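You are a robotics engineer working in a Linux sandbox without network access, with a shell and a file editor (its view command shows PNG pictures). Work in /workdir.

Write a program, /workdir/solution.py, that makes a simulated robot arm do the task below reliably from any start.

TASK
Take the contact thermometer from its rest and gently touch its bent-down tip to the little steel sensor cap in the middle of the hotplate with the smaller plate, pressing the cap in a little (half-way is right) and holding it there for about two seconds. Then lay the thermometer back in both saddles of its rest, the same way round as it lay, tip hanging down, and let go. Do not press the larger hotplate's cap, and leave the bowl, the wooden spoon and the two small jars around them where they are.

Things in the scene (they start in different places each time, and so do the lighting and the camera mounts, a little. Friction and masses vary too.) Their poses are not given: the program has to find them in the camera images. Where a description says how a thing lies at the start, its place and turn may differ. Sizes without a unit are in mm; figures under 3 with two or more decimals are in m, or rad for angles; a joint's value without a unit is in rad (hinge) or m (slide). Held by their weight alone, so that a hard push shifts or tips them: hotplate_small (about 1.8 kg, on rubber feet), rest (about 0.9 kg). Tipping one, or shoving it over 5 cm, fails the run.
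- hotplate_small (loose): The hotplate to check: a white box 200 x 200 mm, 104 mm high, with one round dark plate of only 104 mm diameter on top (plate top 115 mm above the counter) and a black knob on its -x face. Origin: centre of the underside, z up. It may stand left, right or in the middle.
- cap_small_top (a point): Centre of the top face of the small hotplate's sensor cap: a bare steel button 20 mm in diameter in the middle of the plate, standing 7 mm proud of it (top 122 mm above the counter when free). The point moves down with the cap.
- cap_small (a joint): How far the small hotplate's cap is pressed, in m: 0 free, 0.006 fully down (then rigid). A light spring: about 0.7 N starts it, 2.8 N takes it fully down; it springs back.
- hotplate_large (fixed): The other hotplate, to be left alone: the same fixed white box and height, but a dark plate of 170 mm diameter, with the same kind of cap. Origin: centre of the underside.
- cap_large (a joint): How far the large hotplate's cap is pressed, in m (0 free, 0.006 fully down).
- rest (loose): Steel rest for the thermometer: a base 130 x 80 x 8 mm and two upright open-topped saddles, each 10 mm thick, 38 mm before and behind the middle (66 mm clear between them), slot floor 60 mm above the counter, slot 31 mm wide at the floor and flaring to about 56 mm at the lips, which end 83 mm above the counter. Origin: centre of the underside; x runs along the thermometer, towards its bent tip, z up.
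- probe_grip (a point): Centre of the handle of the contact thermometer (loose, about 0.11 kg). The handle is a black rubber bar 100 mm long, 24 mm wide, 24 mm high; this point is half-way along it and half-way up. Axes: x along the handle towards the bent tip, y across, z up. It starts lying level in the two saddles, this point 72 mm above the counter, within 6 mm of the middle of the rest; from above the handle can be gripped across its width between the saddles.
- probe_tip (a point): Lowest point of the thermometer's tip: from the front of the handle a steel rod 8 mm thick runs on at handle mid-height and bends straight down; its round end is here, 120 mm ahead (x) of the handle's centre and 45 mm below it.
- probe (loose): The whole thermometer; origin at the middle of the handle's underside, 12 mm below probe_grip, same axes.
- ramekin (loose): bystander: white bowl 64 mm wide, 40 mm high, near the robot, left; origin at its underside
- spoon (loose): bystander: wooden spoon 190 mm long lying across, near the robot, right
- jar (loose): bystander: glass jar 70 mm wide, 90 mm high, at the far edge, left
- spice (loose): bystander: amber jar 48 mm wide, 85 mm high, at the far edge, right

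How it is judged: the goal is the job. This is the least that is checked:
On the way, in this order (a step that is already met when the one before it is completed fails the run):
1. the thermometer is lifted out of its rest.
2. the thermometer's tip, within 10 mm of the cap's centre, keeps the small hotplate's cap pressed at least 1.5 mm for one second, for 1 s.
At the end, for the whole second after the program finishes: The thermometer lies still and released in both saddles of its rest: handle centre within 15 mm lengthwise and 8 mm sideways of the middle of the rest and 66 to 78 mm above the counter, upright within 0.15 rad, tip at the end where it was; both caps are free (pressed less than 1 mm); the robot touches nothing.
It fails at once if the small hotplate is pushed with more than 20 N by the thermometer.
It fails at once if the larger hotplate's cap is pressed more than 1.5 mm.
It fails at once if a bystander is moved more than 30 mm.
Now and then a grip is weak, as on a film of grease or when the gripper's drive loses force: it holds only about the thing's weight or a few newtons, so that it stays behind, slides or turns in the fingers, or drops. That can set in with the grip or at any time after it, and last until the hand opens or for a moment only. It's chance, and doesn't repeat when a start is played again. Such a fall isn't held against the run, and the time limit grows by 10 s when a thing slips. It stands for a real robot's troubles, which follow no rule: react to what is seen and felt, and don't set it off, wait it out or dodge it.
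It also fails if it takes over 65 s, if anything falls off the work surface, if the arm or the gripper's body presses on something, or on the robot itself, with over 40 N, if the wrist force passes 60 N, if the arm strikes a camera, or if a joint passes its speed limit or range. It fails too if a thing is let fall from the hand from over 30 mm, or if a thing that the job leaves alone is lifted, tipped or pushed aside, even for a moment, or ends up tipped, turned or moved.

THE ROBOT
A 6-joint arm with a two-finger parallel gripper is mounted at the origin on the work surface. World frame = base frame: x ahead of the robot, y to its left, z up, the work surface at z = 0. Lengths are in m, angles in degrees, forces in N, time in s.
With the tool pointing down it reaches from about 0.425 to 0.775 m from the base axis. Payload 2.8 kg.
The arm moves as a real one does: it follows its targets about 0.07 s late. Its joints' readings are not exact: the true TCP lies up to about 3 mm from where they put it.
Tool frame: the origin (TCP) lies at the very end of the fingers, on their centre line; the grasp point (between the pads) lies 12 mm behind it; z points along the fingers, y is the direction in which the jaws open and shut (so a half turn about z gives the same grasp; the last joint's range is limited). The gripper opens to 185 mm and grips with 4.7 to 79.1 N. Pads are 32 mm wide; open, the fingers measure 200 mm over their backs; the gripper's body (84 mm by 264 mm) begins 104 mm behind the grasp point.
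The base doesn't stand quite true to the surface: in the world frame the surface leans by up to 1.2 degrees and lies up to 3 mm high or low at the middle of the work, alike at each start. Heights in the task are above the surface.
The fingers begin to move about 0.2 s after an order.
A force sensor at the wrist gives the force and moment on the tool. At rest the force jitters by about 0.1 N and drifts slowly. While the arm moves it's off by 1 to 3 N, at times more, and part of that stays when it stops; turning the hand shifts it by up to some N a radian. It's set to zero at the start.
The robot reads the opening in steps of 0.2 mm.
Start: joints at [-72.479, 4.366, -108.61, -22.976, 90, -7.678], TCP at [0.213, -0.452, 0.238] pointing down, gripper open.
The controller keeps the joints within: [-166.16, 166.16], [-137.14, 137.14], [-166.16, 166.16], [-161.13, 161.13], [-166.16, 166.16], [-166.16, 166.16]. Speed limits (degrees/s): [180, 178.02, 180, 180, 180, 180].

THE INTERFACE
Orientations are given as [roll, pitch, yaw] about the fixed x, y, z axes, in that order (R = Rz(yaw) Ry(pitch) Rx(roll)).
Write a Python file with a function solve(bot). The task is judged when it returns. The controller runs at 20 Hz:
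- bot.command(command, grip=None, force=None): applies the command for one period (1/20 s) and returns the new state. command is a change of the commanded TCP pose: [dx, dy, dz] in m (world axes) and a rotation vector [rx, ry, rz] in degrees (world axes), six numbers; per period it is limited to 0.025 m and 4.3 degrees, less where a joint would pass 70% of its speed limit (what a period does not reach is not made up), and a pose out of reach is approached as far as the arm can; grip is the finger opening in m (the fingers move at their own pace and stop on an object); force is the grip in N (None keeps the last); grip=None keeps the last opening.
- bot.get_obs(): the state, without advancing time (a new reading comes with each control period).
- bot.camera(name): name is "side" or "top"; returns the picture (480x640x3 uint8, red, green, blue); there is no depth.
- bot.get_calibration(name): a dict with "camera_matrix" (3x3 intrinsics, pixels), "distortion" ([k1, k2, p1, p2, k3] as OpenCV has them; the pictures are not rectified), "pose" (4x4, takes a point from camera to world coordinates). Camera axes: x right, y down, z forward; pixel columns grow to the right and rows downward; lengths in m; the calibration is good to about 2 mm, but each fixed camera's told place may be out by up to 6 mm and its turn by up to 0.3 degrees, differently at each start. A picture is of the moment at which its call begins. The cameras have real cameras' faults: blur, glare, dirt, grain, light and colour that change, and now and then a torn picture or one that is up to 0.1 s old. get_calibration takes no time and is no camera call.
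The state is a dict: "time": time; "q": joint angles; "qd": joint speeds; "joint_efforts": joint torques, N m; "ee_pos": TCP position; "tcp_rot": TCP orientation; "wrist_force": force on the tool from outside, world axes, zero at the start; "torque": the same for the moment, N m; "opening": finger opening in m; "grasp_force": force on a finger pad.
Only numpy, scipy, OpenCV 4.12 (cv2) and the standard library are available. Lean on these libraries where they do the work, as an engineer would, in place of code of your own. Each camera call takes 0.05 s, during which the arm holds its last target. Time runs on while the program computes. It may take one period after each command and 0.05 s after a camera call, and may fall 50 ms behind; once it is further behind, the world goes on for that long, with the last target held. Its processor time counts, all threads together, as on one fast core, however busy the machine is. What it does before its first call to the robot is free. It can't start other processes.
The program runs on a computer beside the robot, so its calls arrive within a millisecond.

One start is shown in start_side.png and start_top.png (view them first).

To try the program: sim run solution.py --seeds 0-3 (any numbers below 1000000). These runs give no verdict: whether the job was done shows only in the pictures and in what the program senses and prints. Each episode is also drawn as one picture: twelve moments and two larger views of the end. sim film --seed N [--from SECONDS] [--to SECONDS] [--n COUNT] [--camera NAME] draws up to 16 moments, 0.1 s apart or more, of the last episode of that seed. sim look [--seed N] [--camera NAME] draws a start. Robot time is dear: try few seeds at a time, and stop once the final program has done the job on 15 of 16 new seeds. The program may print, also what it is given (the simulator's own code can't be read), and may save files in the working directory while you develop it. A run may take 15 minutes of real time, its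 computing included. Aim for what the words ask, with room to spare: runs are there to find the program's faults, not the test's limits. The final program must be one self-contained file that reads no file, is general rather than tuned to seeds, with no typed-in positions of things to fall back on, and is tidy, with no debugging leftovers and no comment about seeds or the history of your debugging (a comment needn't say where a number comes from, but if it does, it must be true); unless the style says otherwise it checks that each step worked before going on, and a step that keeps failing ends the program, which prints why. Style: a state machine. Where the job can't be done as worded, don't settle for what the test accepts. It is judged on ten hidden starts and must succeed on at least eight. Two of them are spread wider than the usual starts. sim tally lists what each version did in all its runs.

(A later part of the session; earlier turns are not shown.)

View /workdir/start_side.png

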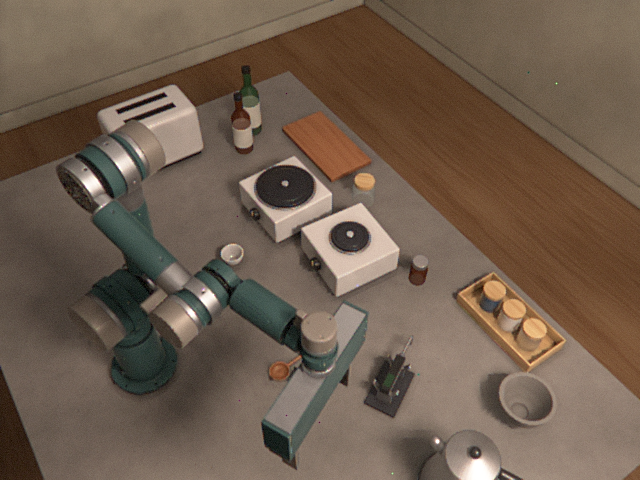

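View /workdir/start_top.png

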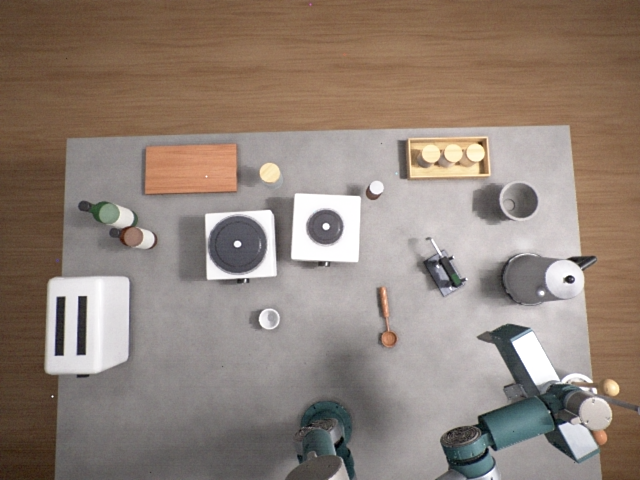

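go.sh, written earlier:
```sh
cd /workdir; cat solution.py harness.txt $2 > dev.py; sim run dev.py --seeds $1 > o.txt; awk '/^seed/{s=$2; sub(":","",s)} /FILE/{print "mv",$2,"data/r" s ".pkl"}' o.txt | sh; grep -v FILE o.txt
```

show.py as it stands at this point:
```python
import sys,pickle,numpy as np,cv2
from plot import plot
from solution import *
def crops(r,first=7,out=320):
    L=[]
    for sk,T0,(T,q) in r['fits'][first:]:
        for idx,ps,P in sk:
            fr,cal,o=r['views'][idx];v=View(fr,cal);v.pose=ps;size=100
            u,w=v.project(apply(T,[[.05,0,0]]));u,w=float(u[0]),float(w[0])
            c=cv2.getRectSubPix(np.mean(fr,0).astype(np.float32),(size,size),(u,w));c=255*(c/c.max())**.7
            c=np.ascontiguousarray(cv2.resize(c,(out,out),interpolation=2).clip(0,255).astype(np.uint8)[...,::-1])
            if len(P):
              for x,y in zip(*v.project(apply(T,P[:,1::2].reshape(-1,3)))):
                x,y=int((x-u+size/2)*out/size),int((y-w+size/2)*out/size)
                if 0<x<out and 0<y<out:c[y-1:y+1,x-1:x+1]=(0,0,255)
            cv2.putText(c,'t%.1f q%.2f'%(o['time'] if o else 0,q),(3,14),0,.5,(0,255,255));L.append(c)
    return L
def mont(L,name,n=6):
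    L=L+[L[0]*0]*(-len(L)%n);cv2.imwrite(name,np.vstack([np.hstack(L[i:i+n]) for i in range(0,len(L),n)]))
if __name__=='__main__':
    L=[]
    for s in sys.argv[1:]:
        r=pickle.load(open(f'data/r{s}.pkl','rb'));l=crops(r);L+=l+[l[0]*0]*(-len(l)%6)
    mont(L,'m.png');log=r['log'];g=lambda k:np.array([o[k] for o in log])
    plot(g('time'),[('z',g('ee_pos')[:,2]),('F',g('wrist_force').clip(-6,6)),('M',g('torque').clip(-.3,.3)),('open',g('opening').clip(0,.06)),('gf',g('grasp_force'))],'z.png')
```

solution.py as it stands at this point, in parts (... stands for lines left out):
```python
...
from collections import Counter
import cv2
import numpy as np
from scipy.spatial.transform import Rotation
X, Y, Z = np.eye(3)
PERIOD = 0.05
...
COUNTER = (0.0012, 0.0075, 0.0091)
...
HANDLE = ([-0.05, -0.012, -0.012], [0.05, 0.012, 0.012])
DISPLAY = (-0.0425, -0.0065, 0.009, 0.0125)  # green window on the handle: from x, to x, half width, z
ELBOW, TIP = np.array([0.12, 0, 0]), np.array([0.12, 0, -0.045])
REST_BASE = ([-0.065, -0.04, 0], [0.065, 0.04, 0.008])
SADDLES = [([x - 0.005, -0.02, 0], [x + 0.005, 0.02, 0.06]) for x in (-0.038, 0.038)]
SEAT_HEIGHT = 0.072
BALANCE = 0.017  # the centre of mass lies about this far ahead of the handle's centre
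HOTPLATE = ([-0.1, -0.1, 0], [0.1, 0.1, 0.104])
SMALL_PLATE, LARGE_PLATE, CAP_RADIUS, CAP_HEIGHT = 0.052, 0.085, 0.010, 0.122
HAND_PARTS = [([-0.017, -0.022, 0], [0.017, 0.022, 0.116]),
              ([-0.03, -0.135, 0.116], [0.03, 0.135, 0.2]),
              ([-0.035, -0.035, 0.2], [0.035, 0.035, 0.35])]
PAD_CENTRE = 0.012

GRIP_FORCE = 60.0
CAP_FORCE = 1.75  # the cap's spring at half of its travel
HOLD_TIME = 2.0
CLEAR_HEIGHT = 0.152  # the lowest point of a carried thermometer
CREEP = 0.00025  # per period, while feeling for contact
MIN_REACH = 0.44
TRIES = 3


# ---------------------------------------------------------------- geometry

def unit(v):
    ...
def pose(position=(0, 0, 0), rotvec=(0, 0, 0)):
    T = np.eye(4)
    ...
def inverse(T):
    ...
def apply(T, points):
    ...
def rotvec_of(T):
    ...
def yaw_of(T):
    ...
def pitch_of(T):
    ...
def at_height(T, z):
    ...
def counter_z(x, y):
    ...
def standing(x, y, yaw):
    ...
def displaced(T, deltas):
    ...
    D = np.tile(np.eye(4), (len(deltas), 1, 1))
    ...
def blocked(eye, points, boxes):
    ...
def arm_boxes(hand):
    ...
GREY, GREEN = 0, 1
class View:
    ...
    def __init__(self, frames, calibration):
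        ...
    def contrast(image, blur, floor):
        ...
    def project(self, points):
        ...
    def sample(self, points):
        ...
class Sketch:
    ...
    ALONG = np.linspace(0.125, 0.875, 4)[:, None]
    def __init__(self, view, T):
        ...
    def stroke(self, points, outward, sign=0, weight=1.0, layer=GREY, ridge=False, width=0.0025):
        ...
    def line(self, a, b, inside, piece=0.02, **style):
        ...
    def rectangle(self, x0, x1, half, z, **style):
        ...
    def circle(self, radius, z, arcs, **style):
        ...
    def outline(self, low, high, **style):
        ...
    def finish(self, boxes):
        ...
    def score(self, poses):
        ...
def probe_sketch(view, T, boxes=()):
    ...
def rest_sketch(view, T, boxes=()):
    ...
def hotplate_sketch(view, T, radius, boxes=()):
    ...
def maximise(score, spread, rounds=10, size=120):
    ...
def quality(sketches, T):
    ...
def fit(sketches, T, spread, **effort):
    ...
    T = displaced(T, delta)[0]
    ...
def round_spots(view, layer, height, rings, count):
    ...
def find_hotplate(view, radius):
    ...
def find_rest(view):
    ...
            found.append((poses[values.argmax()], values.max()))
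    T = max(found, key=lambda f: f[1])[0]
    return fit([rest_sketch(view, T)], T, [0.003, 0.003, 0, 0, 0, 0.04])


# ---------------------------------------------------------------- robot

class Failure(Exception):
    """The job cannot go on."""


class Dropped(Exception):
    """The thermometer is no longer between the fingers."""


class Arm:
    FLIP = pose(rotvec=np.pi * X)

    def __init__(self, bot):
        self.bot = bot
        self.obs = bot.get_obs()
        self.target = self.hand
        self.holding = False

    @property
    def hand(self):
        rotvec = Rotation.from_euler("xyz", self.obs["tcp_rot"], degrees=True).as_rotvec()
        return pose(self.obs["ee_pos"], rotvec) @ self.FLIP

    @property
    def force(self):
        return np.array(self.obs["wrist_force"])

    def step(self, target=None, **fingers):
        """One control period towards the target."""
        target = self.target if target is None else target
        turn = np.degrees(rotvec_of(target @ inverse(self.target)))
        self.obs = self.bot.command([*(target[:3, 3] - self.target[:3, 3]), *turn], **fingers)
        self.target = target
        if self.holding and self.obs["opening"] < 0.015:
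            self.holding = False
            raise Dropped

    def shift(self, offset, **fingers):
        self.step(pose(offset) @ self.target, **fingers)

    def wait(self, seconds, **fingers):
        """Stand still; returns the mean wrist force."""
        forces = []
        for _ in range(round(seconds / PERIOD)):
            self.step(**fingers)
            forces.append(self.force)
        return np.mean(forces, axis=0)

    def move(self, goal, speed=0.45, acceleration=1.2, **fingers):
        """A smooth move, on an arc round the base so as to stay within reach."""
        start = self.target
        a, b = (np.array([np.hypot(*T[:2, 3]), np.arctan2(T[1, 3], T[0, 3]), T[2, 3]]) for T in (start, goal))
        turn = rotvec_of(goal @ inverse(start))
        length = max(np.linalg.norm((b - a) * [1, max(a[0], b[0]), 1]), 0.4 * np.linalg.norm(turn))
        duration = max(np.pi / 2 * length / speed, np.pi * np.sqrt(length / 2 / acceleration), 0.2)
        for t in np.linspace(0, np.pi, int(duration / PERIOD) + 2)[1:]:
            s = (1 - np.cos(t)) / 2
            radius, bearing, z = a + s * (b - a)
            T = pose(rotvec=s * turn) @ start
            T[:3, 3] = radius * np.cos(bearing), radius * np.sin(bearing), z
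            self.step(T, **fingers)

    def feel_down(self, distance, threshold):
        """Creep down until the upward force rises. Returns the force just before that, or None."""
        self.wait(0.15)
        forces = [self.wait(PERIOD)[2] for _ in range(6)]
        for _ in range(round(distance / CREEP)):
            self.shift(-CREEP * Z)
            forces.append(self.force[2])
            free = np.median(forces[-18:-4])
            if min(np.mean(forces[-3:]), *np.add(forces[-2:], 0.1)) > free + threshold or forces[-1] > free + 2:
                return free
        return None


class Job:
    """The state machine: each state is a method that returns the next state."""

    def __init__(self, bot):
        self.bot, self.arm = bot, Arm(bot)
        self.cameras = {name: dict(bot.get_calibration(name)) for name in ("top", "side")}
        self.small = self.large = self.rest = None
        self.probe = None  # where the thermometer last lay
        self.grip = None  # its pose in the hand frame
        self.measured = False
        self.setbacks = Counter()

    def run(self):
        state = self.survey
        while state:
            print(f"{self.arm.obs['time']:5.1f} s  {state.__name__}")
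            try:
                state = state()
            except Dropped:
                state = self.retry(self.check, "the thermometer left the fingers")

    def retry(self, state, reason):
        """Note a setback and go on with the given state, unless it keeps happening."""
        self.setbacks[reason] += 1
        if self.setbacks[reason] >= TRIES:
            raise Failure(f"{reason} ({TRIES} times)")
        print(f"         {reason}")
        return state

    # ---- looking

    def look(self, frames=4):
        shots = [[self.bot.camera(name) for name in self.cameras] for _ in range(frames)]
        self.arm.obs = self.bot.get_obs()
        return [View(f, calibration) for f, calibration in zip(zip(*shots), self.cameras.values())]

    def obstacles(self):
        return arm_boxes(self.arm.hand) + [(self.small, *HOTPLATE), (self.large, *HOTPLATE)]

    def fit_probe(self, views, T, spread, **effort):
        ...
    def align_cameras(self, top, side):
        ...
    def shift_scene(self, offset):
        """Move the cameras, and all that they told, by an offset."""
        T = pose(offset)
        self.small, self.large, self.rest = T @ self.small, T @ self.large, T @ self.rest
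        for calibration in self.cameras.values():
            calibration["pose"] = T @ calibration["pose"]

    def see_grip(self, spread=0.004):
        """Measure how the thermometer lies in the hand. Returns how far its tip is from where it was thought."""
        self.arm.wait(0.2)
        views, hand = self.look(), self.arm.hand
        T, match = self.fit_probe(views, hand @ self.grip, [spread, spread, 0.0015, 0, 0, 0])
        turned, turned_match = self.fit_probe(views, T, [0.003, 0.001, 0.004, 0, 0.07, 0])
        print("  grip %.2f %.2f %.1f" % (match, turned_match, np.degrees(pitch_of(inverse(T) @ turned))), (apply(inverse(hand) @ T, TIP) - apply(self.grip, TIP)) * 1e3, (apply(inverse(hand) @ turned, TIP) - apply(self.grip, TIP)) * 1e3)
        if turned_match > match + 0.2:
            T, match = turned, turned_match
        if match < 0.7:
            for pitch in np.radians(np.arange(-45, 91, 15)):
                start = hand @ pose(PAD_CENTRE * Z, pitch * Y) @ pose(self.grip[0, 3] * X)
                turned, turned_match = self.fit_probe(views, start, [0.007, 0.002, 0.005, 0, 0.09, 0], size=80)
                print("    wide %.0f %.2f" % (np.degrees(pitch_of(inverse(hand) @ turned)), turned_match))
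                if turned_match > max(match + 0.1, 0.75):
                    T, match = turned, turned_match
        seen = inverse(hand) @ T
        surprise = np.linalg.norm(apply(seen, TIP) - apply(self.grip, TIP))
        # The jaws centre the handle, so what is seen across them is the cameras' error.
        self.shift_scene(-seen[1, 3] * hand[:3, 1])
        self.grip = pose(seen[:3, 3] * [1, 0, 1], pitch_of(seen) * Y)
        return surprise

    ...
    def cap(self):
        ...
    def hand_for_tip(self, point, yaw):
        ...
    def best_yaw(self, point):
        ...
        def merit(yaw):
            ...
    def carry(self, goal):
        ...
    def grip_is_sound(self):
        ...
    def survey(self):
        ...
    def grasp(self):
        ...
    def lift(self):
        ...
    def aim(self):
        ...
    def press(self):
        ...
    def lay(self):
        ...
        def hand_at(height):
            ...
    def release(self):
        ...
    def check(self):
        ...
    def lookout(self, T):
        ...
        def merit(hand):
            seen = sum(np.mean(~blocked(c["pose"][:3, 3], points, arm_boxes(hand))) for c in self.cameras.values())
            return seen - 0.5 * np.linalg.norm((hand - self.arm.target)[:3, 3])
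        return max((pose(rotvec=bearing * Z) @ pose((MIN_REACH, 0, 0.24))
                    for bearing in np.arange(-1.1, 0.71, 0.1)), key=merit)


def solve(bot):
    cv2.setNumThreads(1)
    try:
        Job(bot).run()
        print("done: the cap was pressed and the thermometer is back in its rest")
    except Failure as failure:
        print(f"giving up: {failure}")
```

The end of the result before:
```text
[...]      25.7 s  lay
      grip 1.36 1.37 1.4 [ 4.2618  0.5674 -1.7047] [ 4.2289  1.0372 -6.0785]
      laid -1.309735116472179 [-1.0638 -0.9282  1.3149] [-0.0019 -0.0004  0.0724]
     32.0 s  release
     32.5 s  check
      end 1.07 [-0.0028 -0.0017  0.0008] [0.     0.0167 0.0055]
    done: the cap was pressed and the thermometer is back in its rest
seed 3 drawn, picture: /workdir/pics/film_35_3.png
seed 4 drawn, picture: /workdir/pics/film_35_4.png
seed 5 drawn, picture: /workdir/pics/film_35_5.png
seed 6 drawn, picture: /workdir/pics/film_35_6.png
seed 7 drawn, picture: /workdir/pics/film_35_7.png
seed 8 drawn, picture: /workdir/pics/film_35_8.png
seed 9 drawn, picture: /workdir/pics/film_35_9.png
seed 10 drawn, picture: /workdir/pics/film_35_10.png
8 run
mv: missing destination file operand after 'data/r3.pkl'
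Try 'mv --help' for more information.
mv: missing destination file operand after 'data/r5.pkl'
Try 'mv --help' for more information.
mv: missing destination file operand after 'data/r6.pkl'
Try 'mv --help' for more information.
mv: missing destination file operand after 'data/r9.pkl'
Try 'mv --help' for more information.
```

```bash
cd /workdir; rm -f data/t*.pkl; sed -i "s/_rec\['views'\].append((frames,/_rec['views'].append((_sq(frames),/" harness.txt; cat >> harness.txt <<'E'
def _sq(fr):
    m=cv2.addWeighted(cv2.addWeighted(fr[0],.5,fr[1],.5,0),.5,cv2.addWeighted(fr[2],.5,fr[-1],.5,0),.5,0);return [m,m,m]
E
python3 -c "
from show import *
L=[]
for s in (4,7,8,10):
    r=pickle.load(open(f'data/r{s}.pkl','rb'));r['fits']=r['fits'][8:-1:2][-4:][:3] if s!=10 else r['fits'][9:-1:2][:3];L+=crops(r,0)
mont(L,'m.png')"; sim film --seed 6 --from 36 --to 42 --n 8 --camera side
```

View /workdir/m.png

```text
picture: /workdir/pics/part_0_6.png
```

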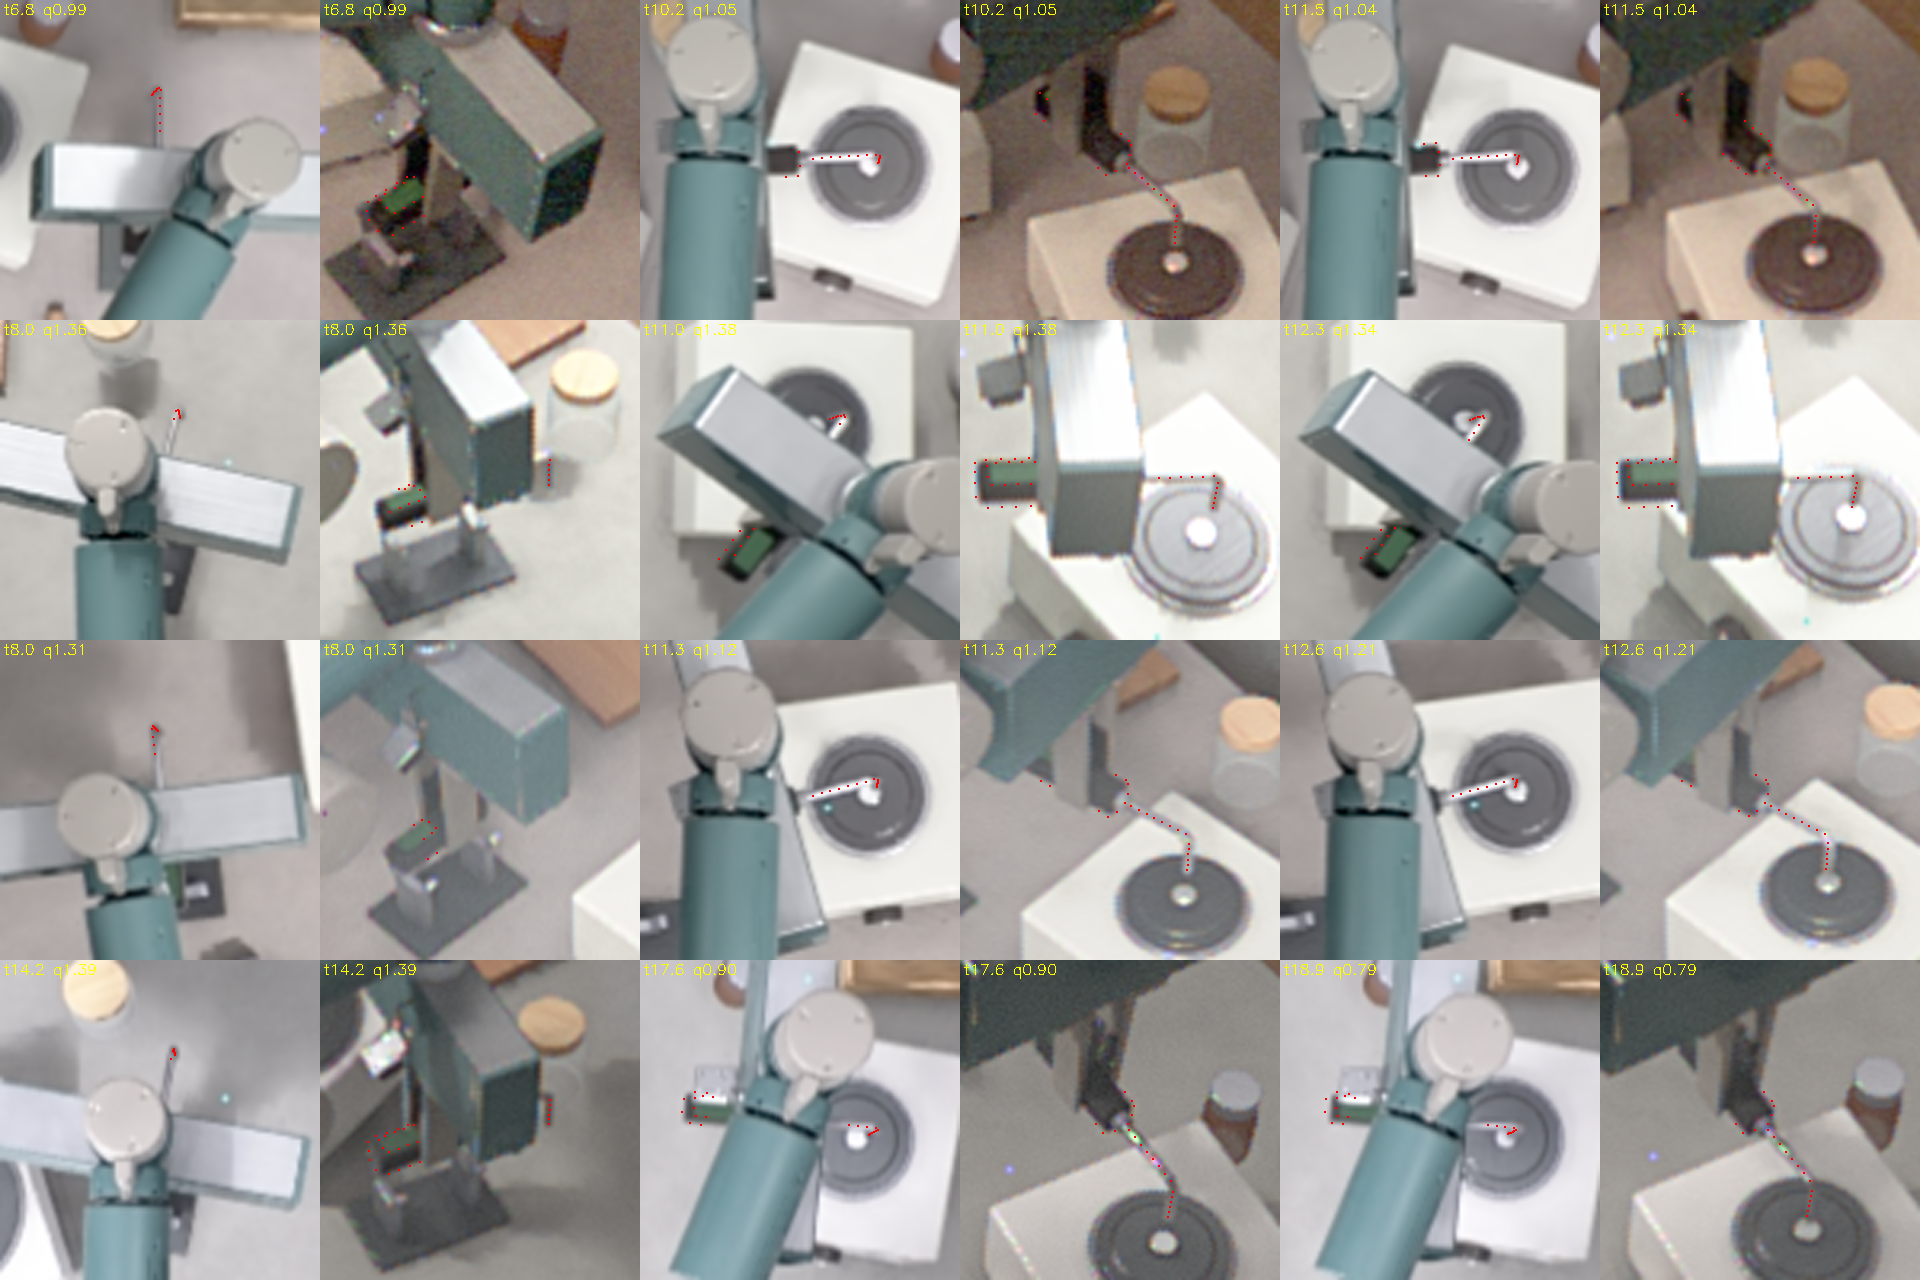

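```bash
cd /workdir; python3 - <<'E'
s=open('solution.py').read()
s=s.replace('''              ([-0.035, -0.035, 0.2]''','''              ([-0.075, -0.022, 0.1], [-0.03, 0.022, 0.15]),
              ([-0.035, -0.035, 0.2]''')
s=s.replace("CAP_FORCE = 1.75  # the cap's spring at half of its travel\n","CAP_PRELOAD, CAP_STIFFNESS, CAP_DEPTH = 0.7, 350.0, 0.003\n").replace("CREEP = 0.00025  # per period, while feeling for contact\n","")
s=s.replace("GRIP_FORCE = 60.0\n","GRIP_FORCE = 60.0\nOPEN = 0.054\n")
a=s.index("class Failure(");b=s.index("class Job:")
s=s[:a]+'''class Failure(Exception):
    """The job cannot go on."""


class Dropped(Exception):
    """The thermometer is no longer between the fingers."""


class Bumped(Exception):
    """A move that should have been free met something."""


class Arm:
    """Hand poses in, controller steps out; watches the wrist force and the grip on the way."""

    FLIP = pose(rotvec=np.pi * X)

    def __init__(self, bot):
        self.bot = bot
        self.obs = bot.get_obs()
        self.target = self.hand
        self.holding = False

    @property
    def hand(self):
        rotvec = Rotation.from_euler("xyz", self.obs["tcp_rot"], degrees=True).as_rotvec()
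        return pose(self.obs["ee_pos"], rotvec) @ self.FLIP

    @property
    def force(self):
        return np.array(self.obs["wrist_force"])

    @property
    def grips_firmly(self):
        return self.obs["grasp_force"] > 0.8 * GRIP_FORCE

    def step(self, target=None, **fingers):
        """One control period towards the target."""
        target = self.target if target is None else target
        turn = np.degrees(rotvec_of(target @ inverse(self.target)))
        self.obs = self.bot.command([*(target[:3, 3] - self.target[:3, 3]), *turn], **fingers)
        self.target = target
        if self.holding and self.obs["opening"] < 0.015:
            self.holding = False
            raise Dropped

    def shift(self, offset, **fingers):
        self.step(pose(offset) @ self.target, **fingers)

    def wait(self, seconds, **fingers):
        """Stand still; returns the mean wrist force."""
        forces = []
        for _ in range(round(seconds / PERIOD)):
            self.step(**fingers)
            forces.append(self.force)
        return np.mean(forces, axis=0)

    @staticmethod
    def polar(T):
        """Radius, bearing, height, heading relative to the bearing, and the tilt's rotation vector."""
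        x, y, z = T[:3, 3]
        axis = np.cross(Z, T[:3, 2])
        tilt = axis / np.sinc(np.arccos(min(T[2, 2], 1.0)) / np.pi)
        bearing = np.arctan2(y, x)
        heading = yaw_of(pose(rotvec=-bearing * Z) @ pose(rotvec=-tilt) @ T)
        return np.array([np.hypot(x, y), bearing, z, heading, *tilt])

    def move(self, goal, speed=0.5, acceleration=1.3, **fingers):
        """A smooth move on an arc round the base. Backs off and raises Bumped if it meets something."""
        a, b = self.polar(self.target), self.polar(goal)
        change = b - a
        length = max(np.linalg.norm(change[:3] * [1, max(a[0], b[0]), 1]),
                     0.35 * np.linalg.norm([change[1] + change[3], *change[4:]]), 0.35 * abs(change[3]))
        duration = max(np.pi / 2 * length / speed, np.pi * np.sqrt(length / 2 / acceleration), 0.2)
        zero, trail = self.force, [self.target]
        for t in np.linspace(0, np.pi, int(duration / PERIOD) + 2)[1:]:
            radius, bearing, z, heading, *tilt = a + change * (1 - np.cos(t)) / 2
            position = radius * np.cos(bearing), radius * np.sin(bearing), z
            trail.append(pose(position, tilt) @ pose(rotvec=(bearing + heading) * Z))
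            self.step(trail[-1], **fingers)
            if np.linalg.norm(self.force) > np.linalg.norm(zero) + 12:
                for T in trail[-2:-9:-1]:
                    self.step(T)
                raise Bumped

    def feel_down(self, distance):
        """Creep down until something bears the load; tells whether it did."""
        forces = [self.wait(PERIOD)[2] for _ in range(5)]
        for _ in range(round(distance / 0.0004)):
            self.shift(-0.0004 * Z)
            forces.append(self.force[2])
            if forces[-1] > np.median(forces[-15:-2]) + 1.5:
                return True
        return False


def cap_depth(heights, forces):
    """Fit the cap's spring to a descent's record. Returns the depth pressed and the sensor's free reading."""
    heights, forces = np.array(heights[-40:]), np.array(forces[-40:])
    depths = np.arange(0, 0.005, 0.0001)
    pressed = heights[-1] + depths[:, None] - heights
    free = forces - np.where(pressed > 0, CAP_PRELOAD + CAP_STIFFNESS * pressed, 0)
    best = free.var(axis=1).argmin()
    return depths[best], free[best].mean()


'''+s[b:]
s=s.replace('''"the thermometer left the fingers")
''','''"the thermometer left the fingers")
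            except Bumped:
                state = self.retry(self.inspect if self.arm.holding else self.check, "the arm met something")
''')
s=s.replace('''        self.measured = False
''','''        self.measured = False
        self.inspected = False  # the grip has just had a close look
        self.headings = []  # those tried over the cap without finding it
''',1)
a=s.index("    def see_grip(");b=s.index("def solve(")
s=s[:a]+'''    def fit_turned(self, views, pitches, **effort):
        """The best fit of the thermometer, supposing that it has turned and slid between the pads."""
        starts = [self.arm.hand @ pose(PAD_CENTRE * Z, pitch * Y) @ pose(self.grip[0, 3] * X) for pitch in pitches]
        return max((self.fit_probe(views, T, [0.005, 0.002, 0.004, 0, 0.06, 0], **effort) for T in starts),
                   key=lambda f: f[1])

    def see_held(self):
        """Where the held thermometer is seen, from where it should be, in hand axes; None if it seems turned."""
        self.arm.wait(0.15)
        views, hand = self.look(), self.arm.hand
        T, match = self.fit_probe(views, hand @ self.grip, [0.004, 0.004, 0, 0, 0, 0])
        _, rival = self.fit_turned(views, pitch_of(self.grip) + np.array([-0.35, 0.35, 0.65, 0.95]), rounds=5, size=48)
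        doubtful = (match < 0.6 or rival > match + 0.1) and not self.inspected
        self.inspected = False
        print("  held %.2f %.2f" % (match, rival), (inverse(hand) @ T - self.grip)[:3, 3] * 1e3)
        return None if doubtful else (inverse(hand) @ T - self.grip)[:3, 3]

    # ---- planning

    def seat(self):
        return self.rest @ pose(SEAT_HEIGHT * Z)

    def hand_for_tip(self, point, yaw):
        """The upright hand pose that puts the tip at a point."""
        return pose(point, yaw * Z) @ pose(-apply(self.grip, TIP))

    def in_sight(self, points, hand):
        """The share of the points that the arm leaves visible, summed over the cameras."""
        return sum(np.mean(~blocked(c["pose"][:3, 3], points, arm_boxes(hand))) for c in self.cameras.values())

    def best_showing(self, hand_at, bearing, avoid=()):
        """Of the poses hand_at(heading), the one within reach that shows the rod best."""
        rod = np.vstack([np.linspace(0.04 * X, ELBOW, 8), np.linspace(ELBOW, TIP, 6)])

        def merit(yaw):
            hand = hand_at(yaw)
            return (self.in_sight(apply(hand @ self.grip, rod), hand) - 0.15 * abs(yaw - yaw_of(self.rest))
                    - 100 * max(MIN_REACH - np.hypot(*hand[:2, 3]), 0) - sum(abs(yaw - y) < 0.3 for y in avoid))
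        return hand_at(max(bearing + np.radians(np.arange(-100, 101, 10)), key=merit))

    def lookout(self, T):
        """The nearest hand pose from which the arm hides little of a thermometer at T."""
        points = apply(T, np.mgrid[-0.07:0.14:6j, -0.04:0.04:3j, -0.05:0.01:2j].reshape(3, -1).T)
        return max((pose(rotvec=bearing * Z) @ pose((MIN_REACH, 0, 0.24)) for bearing in np.arange(-1.1, 0.71, 0.1)),
                   key=lambda hand: self.in_sight(points, hand) - 0.5 * np.linalg.norm((hand - self.arm.target)[:3, 3]))

    def carry(self, goal):
        """Rise until the thermometer clears the hotplates, and cross to above the goal."""
        arm = self.arm
        lowest = min(apply(T @ self.grip, [TIP, HANDLE[0]])[:, 2].min() - T[2, 3] for T in (arm.target, goal))
        arm.move(at_height(arm.target, CLEAR_HEIGHT - lowest), speed=0.3)
        arm.move(at_height(goal, CLEAR_HEIGHT - lowest))

    # ---- states

    def survey(self):
        """Find both hotplates, the rest and the thermometer."""
        top, side = self.look(5)
        found = find_hotplate(top, SMALL_PLATE), find_hotplate(top, LARGE_PLATE), find_rest(top)
        (self.small, self.large, self.rest), matches = zip(*found)
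        if min(matches[:2]) < 1.1 or np.linalg.norm((self.small - self.large)[:3, 3]) < 0.15:
            return self.retry(self.survey, "the two hotplates were not found")
        self.align_cameras(top, side)
        self.probe, match = self.fit_probe((top, side), self.seat(), [0.004, 0.0015, 0, 0, 0, 0.015])
        print("  survey", np.round([*matches, match], 2), apply(inverse(self.rest), self.probe[:3, 3]), self.rest[:2, 3], self.small[:2, 3])
        if min(matches[2], match) < 0.6:
            return self.retry(self.survey, "the thermometer was not found in its rest")
        return self.approach

    def approach(self):
        """Bring the open fingers down round the handle, midway between the saddles."""
        middle = (inverse(self.probe) @ self.seat())[0, 3]
        goal = self.probe @ pose((middle, 0, -PAD_CENTRE - 0.002))
        self.arm.move(at_height(goal, 0.17), grip=OPEN)
        self.arm.move(goal, speed=0.2)
        return self.close

    def close(self):
        """Close slowly, giving way to the handle sideways and edging towards its balance point."""
        arm, start = self.arm, self.arm.target
        along, across = start[:3, 0], start[:3, 1]
        advance = min(BALANCE - (inverse(self.probe) @ start)[0, 3], 0.009 - (inverse(self.rest) @ start)[0, 3])
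        zero = arm.wait(0.25, grip=0.05, force=10)
        for opening in np.arange(0.048, 0.017, -0.0014):
            push, ahead = arm.force - zero, (inverse(start) @ arm.target)[0, 3]
            if push @ along < -2:
                advance = min(advance, ahead - 0.003)
            give = 0.0008 * np.sign(push @ across) * (abs(push @ across) > 1.5)
            arm.shift(along * np.clip(advance - ahead, -0.0007, 0.0007) + across * give, grip=opening)
        arm.wait(0.4, grip=0.0, force=GRIP_FORCE)
        print("  closed", arm.obs["opening"], arm.obs["grasp_force"], arm.force - zero, apply(inverse(start), arm.target[:3, 3]))
        if not 0.021 < arm.obs["opening"] < 0.027:
            return self.retry(self.release, "the fingers did not close on the handle")
        self.grip = pose((inverse(arm.hand) @ self.probe)[:3, 3] * [1, 0, 1])
        self.probe = arm.hand @ self.grip
        if not arm.grips_firmly:
            return self.retry(self.regrip, "the grip is weak")
        arm.holding = True
        return self.lift

    def regrip(self):
        """Open and close again with the thermometer lying in the saddles."""
        self.arm.holding = False
        self.arm.wait(0.5, grip=OPEN)
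        level = self.seat() @ pose((inverse(self.seat()) @ self.probe)[:3, 3] * [1, 1, 0])
        ahead = (inverse(level) @ self.arm.target)[0, 3]
        self.probe = level
        self.arm.move(level @ pose((ahead, 0, -PAD_CENTRE - 0.002)), speed=0.04)
        return self.close

    def lift(self):
        """Raise the thermometer just clear of the saddles and see that it came along properly."""
        arm = self.arm
        arm.move(pose(0.028 * Z) @ arm.target, speed=0.08)
        offset = self.see_held()
        if offset is None:
            return self.retry(self.inspect, "the thermometer seems to have turned in the fingers")
        # The jaws centre the handle, so an offset across them is the cameras' error.
        self.shift_scene(-offset[1] * arm.hand[:3, 1])
        self.grip = pose(offset[0] * X) @ self.grip
        if not arm.grips_firmly:
            return self.retry(self.lower, "the grip is weak")
        return self.lower if self.measured else self.aim

    def inspect(self):
        """Show the thermometer to both cameras and measure how it now lies in the hand."""
        arm = self.arm
        position = np.array([*arm.target[:2, 3], 0.28])
        arm.move(at_height(arm.target, position[2]), speed=0.3)
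        arm.move(self.best_showing(lambda yaw: pose(position, yaw * Z), np.arctan2(position[1], position[0])))
        arm.wait(0.15)
        views = self.look()
        _, match = self.fit_probe(views, arm.hand @ self.grip, [0.004, 0.004, 0, 0, 0, 0])
        turned, rival = self.fit_turned(views, np.arange(-0.6, 1.5, 0.2), size=64)
        self.inspected = True
        seen = inverse(arm.hand) @ turned
        print("  inspect %.2f %.2f" % (match, rival), seen[:3, 3], pitch_of(seen))
        if rival > match + 0.2 and abs(pitch_of(seen) - pitch_of(self.grip)) > 0.12:
            self.grip = pose(seen[:3, 3] * [1, 0, 1], pitch_of(seen) * Y)
        level = abs(pitch_of(self.grip)) < 0.12
        return self.aim if level and arm.grips_firmly and not self.measured else self.bring_back

    def aim(self):
        """Bring the tip to just above the cap, correcting by sight."""
        arm, cap = self.arm, apply(self.small, CAP_HEIGHT * Z)
        goal = self.best_showing(lambda yaw: self.hand_for_tip(cap + 0.009 * Z, yaw),
                                 np.arctan2(cap[1], cap[0]), self.headings)
        self.carry(goal)
        offsets = []
        for _ in range(4):
            offsets.append(self.see_held())
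            if offsets[-1] is None:
                return self.retry(self.inspect, "the thermometer seems to have turned in the fingers")
            if not arm.grips_firmly:
                return self.retry(self.bring_back, "the grip is weak")
            arm.move(goal @ pose(-np.mean(offsets[-2:], axis=0)), speed=0.06)
            if len(offsets) > 1 and np.linalg.norm(offsets[-1] - offsets[-2]) < 0.004:
                return self.press
        self.headings.append(yaw_of(goal))
        return self.retry(self.aim, "the tip could not be lined up with the cap")

    def press(self):
        """Creep down until the spring's force tells that the cap is half-way in, and hold it there."""
        arm, above = self.arm, self.arm.target
        arm.wait(0.3)
        heights, forces, rigid = [], [], False
        while not self.measured and not rigid and arm.target[2, 3] > above[2, 3] - 0.021:
            arm.shift(-0.00025 * Z)
            heights.append(arm.hand[2, 3])
            forces.append(arm.force[2])
            depth, free = cap_depth(heights, forces)
            rigid = forces[-1] > np.median(forces) + 3.5
            if depth > CAP_DEPTH - 0.0006 and not rigid:
                print("  press", np.round(np.subtract(forces, free)[-30:], 1).tolist(), "travel %.1f" % ((above[2, 3] - heights[-1]) * 1e3))
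                loads = [arm.wait(HOLD_TIME / 5)[2] - free for _ in range(5)]
                print("  hold", np.round(loads, 2), "depth %.1f" % ((depth + heights[-1] - arm.hand[2, 3]) * 1e3))
                rigid = max(loads) > 3.5
                self.measured = not rigid and min(loads) > CAP_PRELOAD + CAP_STIFFNESS * 0.0017
        if not self.measured: print("  nopress", np.round(forces, 1).tolist())
        arm.move(above, speed=0.06)
        if self.measured:
            return self.bring_back
        if rigid:
            self.headings.append(yaw_of(above))
            return self.retry(self.aim, "the tip met something rigid instead of the cap")
        return self.retry(self.bring_back, "the grip gave way under the cap's spring")

    def hand_over_seat(self, height):
        """The hand pose that holds the thermometer level over the rest, the fingers clear of the saddles."""
        along = np.clip(0.005 + self.grip[0, 3], -0.005, 0.005)
        spare = pitch_of(self.grip) - np.clip(pitch_of(self.grip), -0.7, 0.7)
        return self.seat() @ pose((along, 0, height), spare * Y) @ inverse(self.grip)

    def bring_back(self):
        """Carry the thermometer to just above the rest and see that it has not slipped."""
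        self.carry(self.hand_over_seat(0))
        self.arm.move(self.hand_over_seat(0.04), speed=0.2)
        offset = self.see_held()
        if offset is None:
            return self.retry(self.inspect, "the thermometer seems to have turned in the fingers")
        if abs(offset[0]) > 0.004:
            self.grip = pose(offset[0] * X) @ self.grip
        return self.lower

    def lower(self):
        """Lower the thermometer until the saddles bear it."""
        arm = self.arm
        arm.move(self.hand_over_seat(0.013), speed=0.06)
        borne = arm.feel_down(0.018)
        self.probe = arm.hand @ self.grip
        print("  laid", borne, arm.force, apply(inverse(self.rest), self.probe[:3, 3]))
        arm.shift(0.0006 * Z)
        square = borne and abs(pitch_of(self.grip)) < 0.12 and (inverse(self.seat()) @ self.probe)[2, 3] < 0.005
        return self.regrip if square and not self.measured else self.release

    def release(self):
        """Let go, and wait until the fingers are open."""
        self.arm.holding = False
        for _ in range(40):
            self.arm.step(grip=OPEN)
            if self.arm.obs["opening"] > OPEN - 0.004:
                return self.check
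        return self.retry(self.release, "the fingers did not open")

    def check(self):
        """Draw back and see whether the thermometer lies in both saddles."""
        arm = self.arm
        arm.move(at_height(arm.target, max(arm.target[2, 3], 0.18)), speed=0.3, grip=OPEN)
        arm.move(self.lookout(self.seat()))
        views = self.look()
        self.rest, _ = fit([rest_sketch(view, self.rest, self.obstacles()) for view in views], self.rest,
                           [0.003, 0.003, 0, 0, 0, 0.02])
        self.probe, match = self.fit_probe(views, self.seat(), [0.006, 0.002, 0, 0, 0, 0.02])
        error = inverse(self.seat()) @ self.probe
        print("  end %.2f" % match, error[:3, 3], rotvec_of(error))
        if match < 0.65 or np.any(np.abs(error[:3, 3]) > [0.012, 0.006, 0.005]):
            raise Failure("not in the rest")
        return None if self.measured else self.approach


'''+s[b:]
s=s.replace("TRIES = 3","TRIES = 4")
open('solution.py','w').write(s)
E
bash go.sh 5-6; bash go.sh 11-16
```

```text
seed 5: ran (31.12 s, 1.47 s of it while the program computed)
  peaks (forces smoothed over 0.04 s; joint_speed as a share of its limit): {'wrist_N': 6.52, 'joint_speed': 0.43}
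  printed:
      0.0 s  survey
      survey [1.51 1.8  1.22 1.31] [0.0044 0.0002 0.072 ] [0.4302 0.4067] [ 0.5786 -0.3062]
      0.5 s  approach
      5.6 s  close
      closed 0.023749 59.89229679107666 [-0.3403  0.0866  0.5798] [ 0.009 -0.     0.   ]
      7.4 s  lift
      held 1.22 1.10 [-0.8223 -0.8866 -0.    ]
      8.5 s  aim
      held 0.96 1.09 [-1.9303  4.8219 -0.    ]
             the thermometer seems to have turned in the fingers
     12.1 s  inspect
      inspect 1.38 1.60 [-0.0092  0.0027  0.0142] -0.010492695285219766
     13.9 s  aim
      held 0.94 0.89 [-1.7539  4.8368  0.    ]
      held 1.06 0.91 [-0.882   4.6953 -0.    ]
     17.5 s  press
      press [2.1, 2.0, 2.0, 2.1] travel 0.1
      hold [1.97 2.03 1.98 1.99 1.99] depth 4.0
     20.2 s  bring_back
      held 1.37 1.24 [ 0.405   0.6432 -0.    ]
     24.1 s  lower
      laid True [-3.0094 -2.4999  4.7274] [-0.0004 -0.0005  0.072 ]
     27.0 s  release
     27.4 s  check
      end 1.23 [ 0.0009 -0.0007 -0.    ] [-0.     -0.     -0.0016]
    done: the cap was pressed and the thermometer is back in its rest
seed 6: ran (48.19 s, 1.94 s of it while the program computed)
  peaks (forces smoothed over 0.04 s; joint_speed as a share of its limit): {'wrist_N': 6.2, 'joint_speed': 0.45}
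  printed:
      0.0 s  survey
      survey [1.73 1.73 1.65 0.88] [ 0.0036 -0.0001  0.072 ] [0.6573 0.2186] [ 0.5655 -0.2563]
      0.5 s  approach
      5.3 s  close
      closed 0.023749 59.95144307613373 [ 0.0118  0.0932 -0.2142] [ 0.009 -0.     0.   ]
      7.1 s  lift
      held 0.50 0.64 [-0.0193  1.9886  0.    ]
             the thermometer seems to have turned in the fingers
      8.2 s  inspect
      inspect 1.17 1.25 [-0.0092 -0.0003  0.0128] -0.023353846620396537
     11.2 s  bring_back
      held 0.68 0.59 [-0.5407  3.012  -0.    ]
     14.7 s  lower
      laid True [-3.1124 -0.7193  1.6649] [-0.0006 -0.0008  0.072 ]
     17.6 s  regrip
     18.4 s  close
      closed 0.023749 59.99475181102753 [-0.8249  0.9696  3.0352] [ 0.0041  0.0008 -0.    ]
     20.2 s  lift
      held 0.34 0.55 [0.2507 1.1635 0.    ]
             the thermometer seems to have turned in the fingers
     21.3 s  inspect
      inspect 1.23 1.32 [-0.0134 -0.0008  0.0128] -0.028102012936339134
     24.3 s  aim
      held 1.12 0.97 [-0.0339  0.7102 -0.    ]
      held 1.05 0.92 [ 0.0782  1.2357 -0.    ]
     29.0 s  press
      press [1.8, 1.7, 1.8] travel -0.3
      hold [1.67 1.71 1.76 1.7  1.75] depth 2.9
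     31.7 s  bring_back
      held 0.58 0.71 [3.7235 3.5063 0.    ]
             the thermometer seems to have turned in the fingers
     34.9 s  inspect
      inspect 1.06 1.16 [-0.0115 -0.0008  0.0128] -0.023756471976810165
     37.8 s  bring_back
      held 0.59 0.66 [2.6377 3.2506 0.    ]
     41.3 s  lower
      laid True [-4.7248 -1.5529  4.639 ] [-0.0047 -0.0008  0.072 ]
     44.2 s  release
     44.6 s  check
      end 0.85 [-0.0033  0.0005 -0.    ] [-0.      0.      0.0171]
    done: the cap was pressed and the thermometer is back in its rest
seed 5 drawn, picture: /workdir/pics/film_37_5.png
seed 6 drawn, picture: /workdir/pics/film_37_6.png
2 run
seed 11: ran (27.23 s, 1.18 s of it while the program computed)
  peaks (forces smoothed over 0.04 s; joint_speed as a share of its limit): {'wrist_N': 7.66, 'joint_speed': 0.32}
  printed:
      0.0 s  survey
      survey [1.72 1.83 1.36 1.2 ] [-0.0012  0.0005  0.072 ] [0.4524 0.323 ] [0.6626 0.0527]
      0.5 s  approach
      5.2 s  close
      closed 0.023936 3.6281761899590492 [ 0.2374 -0.079   0.358 ] [ 0.009  0.    -0.   ]
             the grip is weak
      7.0 s  regrip
      7.8 s  close
      closed 0.023749 59.99997317790985 [1.5335 0.7018 1.9297] [0. 0. 0.]
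      9.6 s  lift
      held 1.16 0.98 [2.1032 5.117  0.    ]
     10.7 s  aim
      held 1.04 0.97 [ 3.1561 -4.6544  0.    ]
      held 1.03 0.87 [ 2.6864 -4.3301  0.    ]
     14.9 s  press
      press [2.4, 2.3, 2.4] travel -0.6
      hold [2.14 2.18 2.15 2.1  2.05] depth 5.0
     17.6 s  bring_back
      held 1.10 0.89 [-7.4994 -1.0357  0.    ]
     20.6 s  lower
      laid True [-2.9231 -1.2161  6.2318] [-0.0051 -0.0006  0.072 ]
     23.6 s  release
     24.0 s  check
      end 1.16 [-0.0023 -0.0024 -0.    ] [ 0.     -0.      0.0211]
    done: the cap was pressed and the thermometer is back in its rest
seed 12: ran (25.24 s, 1.19 s of it while the program computed)
  peaks (forces smoothed over 0.04 s; joint_speed as a share of its limit): {'wrist_N': 9.13, 'joint_speed': 0.37}
  printed:
      0.0 s  survey
      survey [1.83 1.77 1.58 1.46] [-0.003  -0.0003  0.072 ] [0.4577 0.1226] [ 0.5782 -0.2427]
      0.5 s  approach
      4.3 s  close
      closed 0.023749 59.99871611595154 [-0.4209  1.17    1.4083] [ 0.009  -0.0016  0.    ]
      6.1 s  lift
      held 1.77 1.75 [0.6943 4.7834 0.    ]
      7.2 s  aim
      held 1.08 0.75 [ 3.7679 -3.5923  0.    ]
      held 1.28 0.85 [ 0.9212 -3.2227 -0.    ]
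     12.1 s  press
      press [2.0, 2.4, 2.5, 2.4] travel -0.5
      hold [2.2  2.2  2.23 2.24 2.25] depth 4.9
     14.9 s  bring_back
      held 1.69 1.66 [ 0.4321 -0.754   0.    ]
     18.5 s  lower
      laid True [-5.17   -0.7488  8.6127] [-0.0049 -0.0005  0.072 ]
     21.4 s  release
     21.8 s  check
      end 1.45 [-0.0058 -0.0011 -0.    ] [-0.      0.      0.0104]
    done: the cap was pressed and the thermometer is back in its rest
seed 13: ran (23.52 s, 1.12 s of it while the program computed)
  peaks (forces smoothed over 0.04 s; joint_speed as a share of its limit): {'wrist_N': 8.52, 'joint_speed': 0.3}
  printed:
      0.0 s  survey
      survey [1.69 1.96 1.23 1.41] [-0.0005 -0.0004  0.072 ] [0.5541 0.0267] [ 0.4755 -0.3042]
      0.5 s  approach
      4.1 s  close
      closed 0.023749 59.98163402080536 [ 0.4981 -1.87   -0.0612] [0.009 0.    0.   ]
      5.9 s  lift
      held 1.62 1.51 [-0.5801  4.1246  0.    ]
      7.0 s  aim
      held 0.85 0.73 [1.075  0.8608 0.    ]
      held 0.94 0.75 [ 0.4143  0.9435 -0.    ]
     11.2 s  press
      press [2.1, 2.1, 1.6, 2.4] travel -0.6
      hold [2.18 2.17 2.16 2.32 2.29] depth 4.3
     13.9 s  bring_back
      held 1.69 1.57 [1.4648 0.4469 0.    ]
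     16.7 s  lower
      laid True [-4.8624 -0.8174  7.426 ] [-0.0051 -0.0006  0.0719]
     19.6 s  release
     20.0 s  check
      end 1.37 [-0.0037 -0.0007  0.    ] [-0.      0.      0.0229]
    done: the cap was pressed and the thermometer is back in its rest
seed 14: ran (24.32 s, 1.18 s of it while the program computed)
  peaks (forces smoothed over 0.04 s; joint_speed as a share of its limit): {'wrist_N': 8.56, 'joint_speed': 0.44}
  printed:
      0.0 s  survey
      survey [1.6  1.77 1.57 1.4 ] [-0.0036 -0.0007  0.072 ] [0.5549 0.0607] [0.4903 0.253 ]
      0.5 s  approach
      4.3 s  close
      closed 0.023749 59.99339997768402 [ 0.3424 -2.2195  1.235 ] [ 0.009  -0.0008  0.    ]
      6.1 s  lift
      held 1.54 1.36 [ 0.3261  5.7308 -0.    ]
      7.2 s  aim
      held 1.04 0.96 [ 1.2187 -4.147   0.    ]
      held 1.03 0.93 [ 0.3187 -3.4212  0.    ]
     11.6 s  press
      press [2.4, 2.2, 2.5] travel -0.5
      hold [2.48 2.5  2.54 2.6  2.58] depth 4.8
     14.3 s  bring_back
      held 1.64 1.53 [ 1.7941 -0.3267  0.    ]
     17.4 s  lower
      laid True [-5.9075 -0.247   7.2908] [-0.0051 -0.0006  0.072 ]
     20.4 s  release
     20.8 s  check
      end 1.33 [-0.0055 -0.0017 -0.    ] [-0.     -0.     -0.0047]
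    done: the cap was pressed and the thermometer is back in its rest
seed 15: ran (23.98 s, 1.18 s of it while the program computed)
  peaks (forces smoothed over 0.04 s; joint_speed as a share of its limit): {'wrist_N': 8.83, 'joint_speed': 0.39}
  printed:
      0.0 s  survey
      survey [1.82 1.93 0.99 1.28] [ 0.0048 -0.0023  0.072 ] [0.5115 0.2367] [0.6351 0.0866]
      0.5 s  approach
      4.9 s  close
      closed 0.023749 59.9980491399765 [ 0.0784 -0.4885 -0.1163] [0.0091 0.     0.    ]
      6.7 s  lift
      held 1.60 1.37 [-0.1638  3.5809 -0.    ]
      7.8 s  aim
      held 0.99 0.87 [-0.1692 -1.0192  0.    ]
      held 1.02 0.88 [ 1.9751 -1.1118  0.    ]
     11.8 s  press
      press [2.2, 2.2] travel -0.8
      hold [2.08 2.07 2.14 2.08 2.06] depth 4.4
     14.5 s  bring_back
      held 1.66 1.28 [0.0219 0.0742 0.    ]
     17.2 s  lower
      laid True [-6.9722 -2.5154  7.4876] [ 0.0004 -0.0006  0.072 ]
     20.2 s  release
     20.6 s  check
      end 1.26 [ 0.0004 -0.0005  0.    ] [ 0.     -0.      0.0043]
    done: the cap was pressed and the thermometer is back in its rest
seed 16: ran (28.47 s, 1.12 s of it while the program computed)
  peaks (forces smoothed over 0.04 s; joint_speed as a share of its limit): {'wrist_N': 7.21, 'joint_speed': 0.34}
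  printed:
      0.0 s  survey
      survey [1.78 1.86 1.73 0.95] [0.0018 0.0007 0.072 ] [0.5685 0.3452] [ 0.4911 -0.1046]
      0.5 s  approach
      5.5 s  close
      closed 0.023749 31.645565629005432 [-0.363   0.4499  0.3477] [ 0.009  0.    -0.   ]
             the grip is weak
      7.3 s  regrip
      8.1 s  close
      closed 0.023749 59.90175426006317 [-0.2088 -0.04    0.3159] [ 0. -0.  0.]
      9.9 s  lift
      held 1.02 0.68 [ 3.5607 -0.1581  0.    ]
     11.0 s  aim
      held 1.21 1.03 [ 0.719  -3.0449  0.    ]
      held 1.14 0.94 [ 1.3735 -2.9244  0.    ]
     15.6 s  press
      press [2.6, 2.4, 2.4, 2.3, 2.7] travel -1.3
      hold [2.36 2.31 2.39 2.36 2.39] depth 6.4
     18.4 s  bring_back
      held 1.07 0.74 [0.3862 0.1103 0.    ]
     21.6 s  lower
      laid True [-2.6873 -0.8527  3.994 ] [ 0.0012 -0.0007  0.072 ]
     24.6 s  release
     25.0 s  check
      end 0.86 [-0.0024 -0.0043 -0.    ] [0.    0.    0.013]
    done: the cap was pressed and the thermometer is back in its rest
seed 11 drawn, picture: /workdir/pics/film_43_11.png
seed 12 drawn, picture: /workdir/pics/film_43_12.png
seed 13 drawn, picture: /workdir/pics/film_43_13.png
seed 14 drawn, picture: /workdir/pics/film_43_14.png
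seed 15 drawn, picture: /workdir/pics/film_43_15.png
seed 16 drawn, picture: /workdir/pics/film_43_16.png
6 run
```

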